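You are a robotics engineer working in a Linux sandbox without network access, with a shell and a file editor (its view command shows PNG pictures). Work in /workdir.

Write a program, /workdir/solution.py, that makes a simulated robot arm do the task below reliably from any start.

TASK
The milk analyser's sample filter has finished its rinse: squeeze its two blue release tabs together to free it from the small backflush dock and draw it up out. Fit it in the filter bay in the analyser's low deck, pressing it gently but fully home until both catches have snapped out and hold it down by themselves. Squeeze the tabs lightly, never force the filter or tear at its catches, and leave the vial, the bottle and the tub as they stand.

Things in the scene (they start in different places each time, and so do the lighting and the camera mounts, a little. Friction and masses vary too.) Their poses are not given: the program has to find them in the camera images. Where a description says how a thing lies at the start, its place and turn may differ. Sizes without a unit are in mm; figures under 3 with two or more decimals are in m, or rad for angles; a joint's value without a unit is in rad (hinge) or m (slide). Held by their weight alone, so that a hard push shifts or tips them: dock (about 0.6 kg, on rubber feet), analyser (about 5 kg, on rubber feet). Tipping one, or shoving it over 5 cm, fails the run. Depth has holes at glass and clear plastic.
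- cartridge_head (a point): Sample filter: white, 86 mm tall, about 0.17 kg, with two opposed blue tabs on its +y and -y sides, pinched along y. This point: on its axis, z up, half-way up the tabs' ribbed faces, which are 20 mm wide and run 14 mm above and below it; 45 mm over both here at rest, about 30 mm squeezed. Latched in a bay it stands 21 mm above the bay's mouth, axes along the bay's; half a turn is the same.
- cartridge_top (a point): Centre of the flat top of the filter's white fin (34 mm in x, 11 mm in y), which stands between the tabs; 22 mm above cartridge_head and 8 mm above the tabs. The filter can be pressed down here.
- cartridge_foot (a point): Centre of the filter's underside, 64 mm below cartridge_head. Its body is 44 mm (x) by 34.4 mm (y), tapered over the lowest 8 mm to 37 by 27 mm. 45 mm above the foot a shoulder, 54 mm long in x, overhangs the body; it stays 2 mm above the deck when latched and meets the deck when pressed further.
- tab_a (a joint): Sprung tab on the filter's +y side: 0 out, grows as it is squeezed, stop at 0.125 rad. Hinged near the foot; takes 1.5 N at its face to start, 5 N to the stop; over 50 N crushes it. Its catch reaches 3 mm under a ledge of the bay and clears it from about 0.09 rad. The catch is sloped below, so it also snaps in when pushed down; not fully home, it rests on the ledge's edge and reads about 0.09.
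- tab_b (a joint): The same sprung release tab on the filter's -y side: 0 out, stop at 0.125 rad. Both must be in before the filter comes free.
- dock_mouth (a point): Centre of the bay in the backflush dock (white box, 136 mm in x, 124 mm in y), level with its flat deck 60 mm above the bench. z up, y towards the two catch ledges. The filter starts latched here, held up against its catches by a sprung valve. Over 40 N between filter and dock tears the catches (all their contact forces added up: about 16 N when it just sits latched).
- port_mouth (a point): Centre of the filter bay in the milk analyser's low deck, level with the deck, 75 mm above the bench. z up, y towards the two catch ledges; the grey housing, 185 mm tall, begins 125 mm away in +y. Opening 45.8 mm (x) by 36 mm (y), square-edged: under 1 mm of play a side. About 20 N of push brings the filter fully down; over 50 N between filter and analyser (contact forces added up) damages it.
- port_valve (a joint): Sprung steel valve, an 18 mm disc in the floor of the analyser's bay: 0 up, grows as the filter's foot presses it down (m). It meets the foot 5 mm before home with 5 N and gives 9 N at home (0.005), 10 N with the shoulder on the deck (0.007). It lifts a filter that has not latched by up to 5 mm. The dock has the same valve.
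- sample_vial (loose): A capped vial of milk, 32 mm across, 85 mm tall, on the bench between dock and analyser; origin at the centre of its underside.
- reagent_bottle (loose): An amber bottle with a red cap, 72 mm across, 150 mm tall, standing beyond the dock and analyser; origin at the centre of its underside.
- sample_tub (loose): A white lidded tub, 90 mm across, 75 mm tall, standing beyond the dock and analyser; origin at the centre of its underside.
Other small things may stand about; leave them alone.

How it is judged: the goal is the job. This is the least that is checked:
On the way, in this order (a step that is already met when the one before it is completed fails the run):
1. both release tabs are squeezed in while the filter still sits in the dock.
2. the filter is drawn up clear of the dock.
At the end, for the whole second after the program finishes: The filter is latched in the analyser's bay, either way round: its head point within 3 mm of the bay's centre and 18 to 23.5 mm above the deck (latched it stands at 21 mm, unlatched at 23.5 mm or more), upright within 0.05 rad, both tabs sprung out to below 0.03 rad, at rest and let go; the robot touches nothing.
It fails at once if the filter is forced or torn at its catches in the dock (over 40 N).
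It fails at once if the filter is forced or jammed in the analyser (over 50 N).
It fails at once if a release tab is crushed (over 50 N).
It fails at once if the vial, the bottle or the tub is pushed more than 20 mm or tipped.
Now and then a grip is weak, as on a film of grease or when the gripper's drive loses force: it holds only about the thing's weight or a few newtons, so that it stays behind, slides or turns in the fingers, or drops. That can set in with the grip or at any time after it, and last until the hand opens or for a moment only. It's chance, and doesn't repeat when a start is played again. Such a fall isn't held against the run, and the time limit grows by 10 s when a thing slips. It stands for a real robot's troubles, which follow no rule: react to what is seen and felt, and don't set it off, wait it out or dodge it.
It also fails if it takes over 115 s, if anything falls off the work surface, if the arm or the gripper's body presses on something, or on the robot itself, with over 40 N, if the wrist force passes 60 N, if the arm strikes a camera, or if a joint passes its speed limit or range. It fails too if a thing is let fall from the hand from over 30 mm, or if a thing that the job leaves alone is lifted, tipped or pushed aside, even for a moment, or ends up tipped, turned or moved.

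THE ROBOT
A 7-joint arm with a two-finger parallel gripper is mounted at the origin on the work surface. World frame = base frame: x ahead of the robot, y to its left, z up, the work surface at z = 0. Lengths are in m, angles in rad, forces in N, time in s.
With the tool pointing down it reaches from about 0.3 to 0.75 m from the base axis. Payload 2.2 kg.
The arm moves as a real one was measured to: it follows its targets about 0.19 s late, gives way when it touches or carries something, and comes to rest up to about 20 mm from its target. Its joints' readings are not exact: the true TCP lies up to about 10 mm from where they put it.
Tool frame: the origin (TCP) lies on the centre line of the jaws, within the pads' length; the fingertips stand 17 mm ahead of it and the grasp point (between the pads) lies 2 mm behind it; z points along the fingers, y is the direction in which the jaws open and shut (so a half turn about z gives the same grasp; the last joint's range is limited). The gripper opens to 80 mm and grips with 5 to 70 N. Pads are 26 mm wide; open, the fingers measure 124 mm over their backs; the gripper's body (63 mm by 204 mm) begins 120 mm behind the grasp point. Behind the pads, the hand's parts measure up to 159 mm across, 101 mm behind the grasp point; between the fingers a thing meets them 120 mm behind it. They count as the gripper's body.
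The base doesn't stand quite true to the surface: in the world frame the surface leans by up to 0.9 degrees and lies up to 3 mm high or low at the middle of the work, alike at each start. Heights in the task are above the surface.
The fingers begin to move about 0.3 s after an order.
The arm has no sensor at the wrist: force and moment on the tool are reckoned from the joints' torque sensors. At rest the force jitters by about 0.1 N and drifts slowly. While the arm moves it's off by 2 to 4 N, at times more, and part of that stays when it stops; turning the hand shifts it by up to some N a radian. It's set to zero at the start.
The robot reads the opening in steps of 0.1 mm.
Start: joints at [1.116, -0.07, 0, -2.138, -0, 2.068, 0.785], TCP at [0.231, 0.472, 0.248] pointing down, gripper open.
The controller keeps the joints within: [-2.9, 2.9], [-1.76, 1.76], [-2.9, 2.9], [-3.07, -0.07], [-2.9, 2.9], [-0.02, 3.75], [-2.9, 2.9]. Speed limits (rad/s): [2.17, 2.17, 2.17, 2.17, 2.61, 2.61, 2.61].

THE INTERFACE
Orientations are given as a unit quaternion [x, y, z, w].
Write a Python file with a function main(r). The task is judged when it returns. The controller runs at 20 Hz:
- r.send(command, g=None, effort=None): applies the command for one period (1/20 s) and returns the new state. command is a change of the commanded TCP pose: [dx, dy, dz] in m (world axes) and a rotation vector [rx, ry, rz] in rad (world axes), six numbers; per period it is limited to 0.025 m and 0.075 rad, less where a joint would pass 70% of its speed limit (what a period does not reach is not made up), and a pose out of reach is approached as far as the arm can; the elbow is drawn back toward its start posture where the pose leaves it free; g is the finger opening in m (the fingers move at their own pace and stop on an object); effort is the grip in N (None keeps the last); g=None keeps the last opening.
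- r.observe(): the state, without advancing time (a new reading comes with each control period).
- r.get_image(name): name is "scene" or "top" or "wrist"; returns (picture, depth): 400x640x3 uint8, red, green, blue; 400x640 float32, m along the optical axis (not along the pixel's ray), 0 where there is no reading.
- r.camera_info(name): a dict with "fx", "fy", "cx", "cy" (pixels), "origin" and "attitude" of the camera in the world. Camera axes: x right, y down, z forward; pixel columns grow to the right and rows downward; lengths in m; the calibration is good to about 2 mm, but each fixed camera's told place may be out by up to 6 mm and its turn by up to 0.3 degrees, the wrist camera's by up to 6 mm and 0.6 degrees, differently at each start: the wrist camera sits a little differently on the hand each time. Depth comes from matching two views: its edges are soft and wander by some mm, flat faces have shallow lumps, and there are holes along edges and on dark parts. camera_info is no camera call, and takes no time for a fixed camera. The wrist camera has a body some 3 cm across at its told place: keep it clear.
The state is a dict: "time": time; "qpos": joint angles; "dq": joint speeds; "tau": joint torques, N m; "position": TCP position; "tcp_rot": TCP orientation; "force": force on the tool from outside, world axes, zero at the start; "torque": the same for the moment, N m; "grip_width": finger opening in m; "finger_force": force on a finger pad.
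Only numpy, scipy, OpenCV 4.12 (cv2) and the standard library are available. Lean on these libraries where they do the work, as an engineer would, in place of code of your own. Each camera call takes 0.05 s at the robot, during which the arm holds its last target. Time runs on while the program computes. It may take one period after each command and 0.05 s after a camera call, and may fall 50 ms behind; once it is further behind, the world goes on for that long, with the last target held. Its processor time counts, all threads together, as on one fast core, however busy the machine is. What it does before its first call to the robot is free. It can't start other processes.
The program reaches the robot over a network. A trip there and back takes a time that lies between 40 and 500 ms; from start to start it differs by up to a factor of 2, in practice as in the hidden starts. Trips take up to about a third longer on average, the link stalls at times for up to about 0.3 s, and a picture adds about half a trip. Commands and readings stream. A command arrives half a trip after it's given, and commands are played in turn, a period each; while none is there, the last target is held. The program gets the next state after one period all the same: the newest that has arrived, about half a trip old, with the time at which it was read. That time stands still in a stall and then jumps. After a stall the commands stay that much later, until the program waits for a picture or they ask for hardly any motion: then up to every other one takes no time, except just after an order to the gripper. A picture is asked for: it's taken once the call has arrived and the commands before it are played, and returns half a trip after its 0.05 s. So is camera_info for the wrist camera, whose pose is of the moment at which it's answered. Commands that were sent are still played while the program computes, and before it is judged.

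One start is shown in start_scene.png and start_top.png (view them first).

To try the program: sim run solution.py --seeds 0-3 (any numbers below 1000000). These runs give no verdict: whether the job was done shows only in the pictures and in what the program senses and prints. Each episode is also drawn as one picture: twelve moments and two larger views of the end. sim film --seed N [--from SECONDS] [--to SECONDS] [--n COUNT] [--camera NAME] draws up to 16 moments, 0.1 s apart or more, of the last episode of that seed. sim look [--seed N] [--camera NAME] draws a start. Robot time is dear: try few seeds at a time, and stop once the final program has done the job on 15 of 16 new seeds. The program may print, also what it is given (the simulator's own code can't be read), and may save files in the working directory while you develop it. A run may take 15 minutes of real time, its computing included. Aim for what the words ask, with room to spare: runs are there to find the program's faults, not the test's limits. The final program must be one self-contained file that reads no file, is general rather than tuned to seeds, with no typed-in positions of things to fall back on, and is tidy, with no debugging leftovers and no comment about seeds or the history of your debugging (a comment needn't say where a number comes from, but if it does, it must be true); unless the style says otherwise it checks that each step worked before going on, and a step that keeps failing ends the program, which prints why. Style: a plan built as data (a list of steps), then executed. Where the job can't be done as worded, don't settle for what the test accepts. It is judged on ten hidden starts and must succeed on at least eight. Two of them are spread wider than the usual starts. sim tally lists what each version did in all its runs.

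View /workdir/start_scene.png

View /workdir/start_top.png

```bash
cd /workdir; ls -la; sim --help; nproc; python3 -V
```

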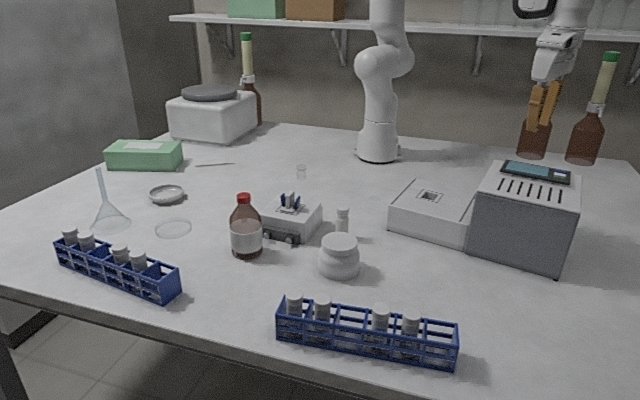

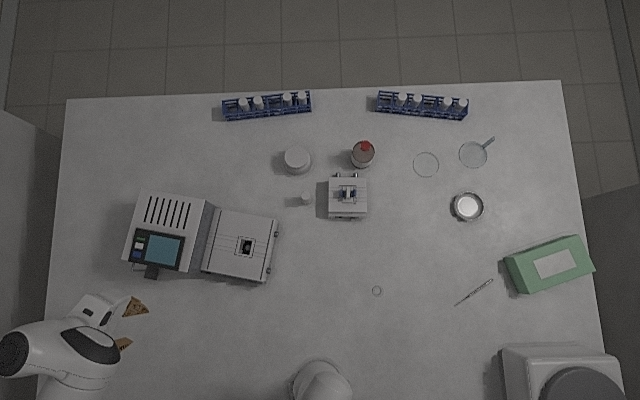

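```text
total 720
drwxr-xr-x  3 agent agent   4096 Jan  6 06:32 .
drwxr-xr-x 23 root  root    4096 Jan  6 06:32 ..
drwxr-xr-x  2 agent agent   4096 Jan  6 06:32 pics
-rw-r--r--  1 agent agent 378526 Jan  1  1970 start_scene.png
-rw-r--r--  1 agent agent 341384 Jan  1  1970 start_top.png
usage: sim [-h] {run,look,film,tally} ...

positional arguments:
  {run,look,film,tally}

options:
  -h, --help            show this help message and exit
4
Python 3.13.15
```

```bash
cd /workdir; sim run --help; sim look --help; sim film --help; sim tally; for s in 1 2 3 4 5 6; do sim look --seed $s --camera top; done; ls pics; python3 -c "import cv2,scipy,matplotlib; print('ok')"
```

```text
usage: sim run [-h] [--seeds SEEDS] [--film] program

positional arguments:
  program

options:
  -h, --help     show this help message and exit
  --seeds SEEDS
  --film
usage: sim look [-h] [--seed SEED] [--camera CAMERA]

options:
  -h, --help       show this help message and exit
  --seed SEED
  --camera CAMERA
usage: sim film [-h] [--seed SEED] [--from START] [--to STOP] [--n N]
                [--camera CAMERA]

options:
  -h, --help       show this help message and exit
  --seed SEED
  --from START
  --to STOP
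  --n N
  --camera CAMERA
no runs yet
picture: /workdir/pics/look_1.png
picture: /workdir/pics/look_2.png
picture: /workdir/pics/look_3.png
picture: /workdir/pics/look_4.png
picture: /workdir/pics/look_5.png
picture: /workdir/pics/look_6.png
look_1.png
look_2.png
look_3.png
look_4.png
look_5.png
look_6.png
Traceback (most recent call last):
  File "<string>", line 1, in <module>
    import cv2,scipy,matplotlib; print('ok')
    ^^^^^^^^^^^^^^^^^^^^^^^^^^^
ModuleNotFoundError: No module named 'matplotlib'
```

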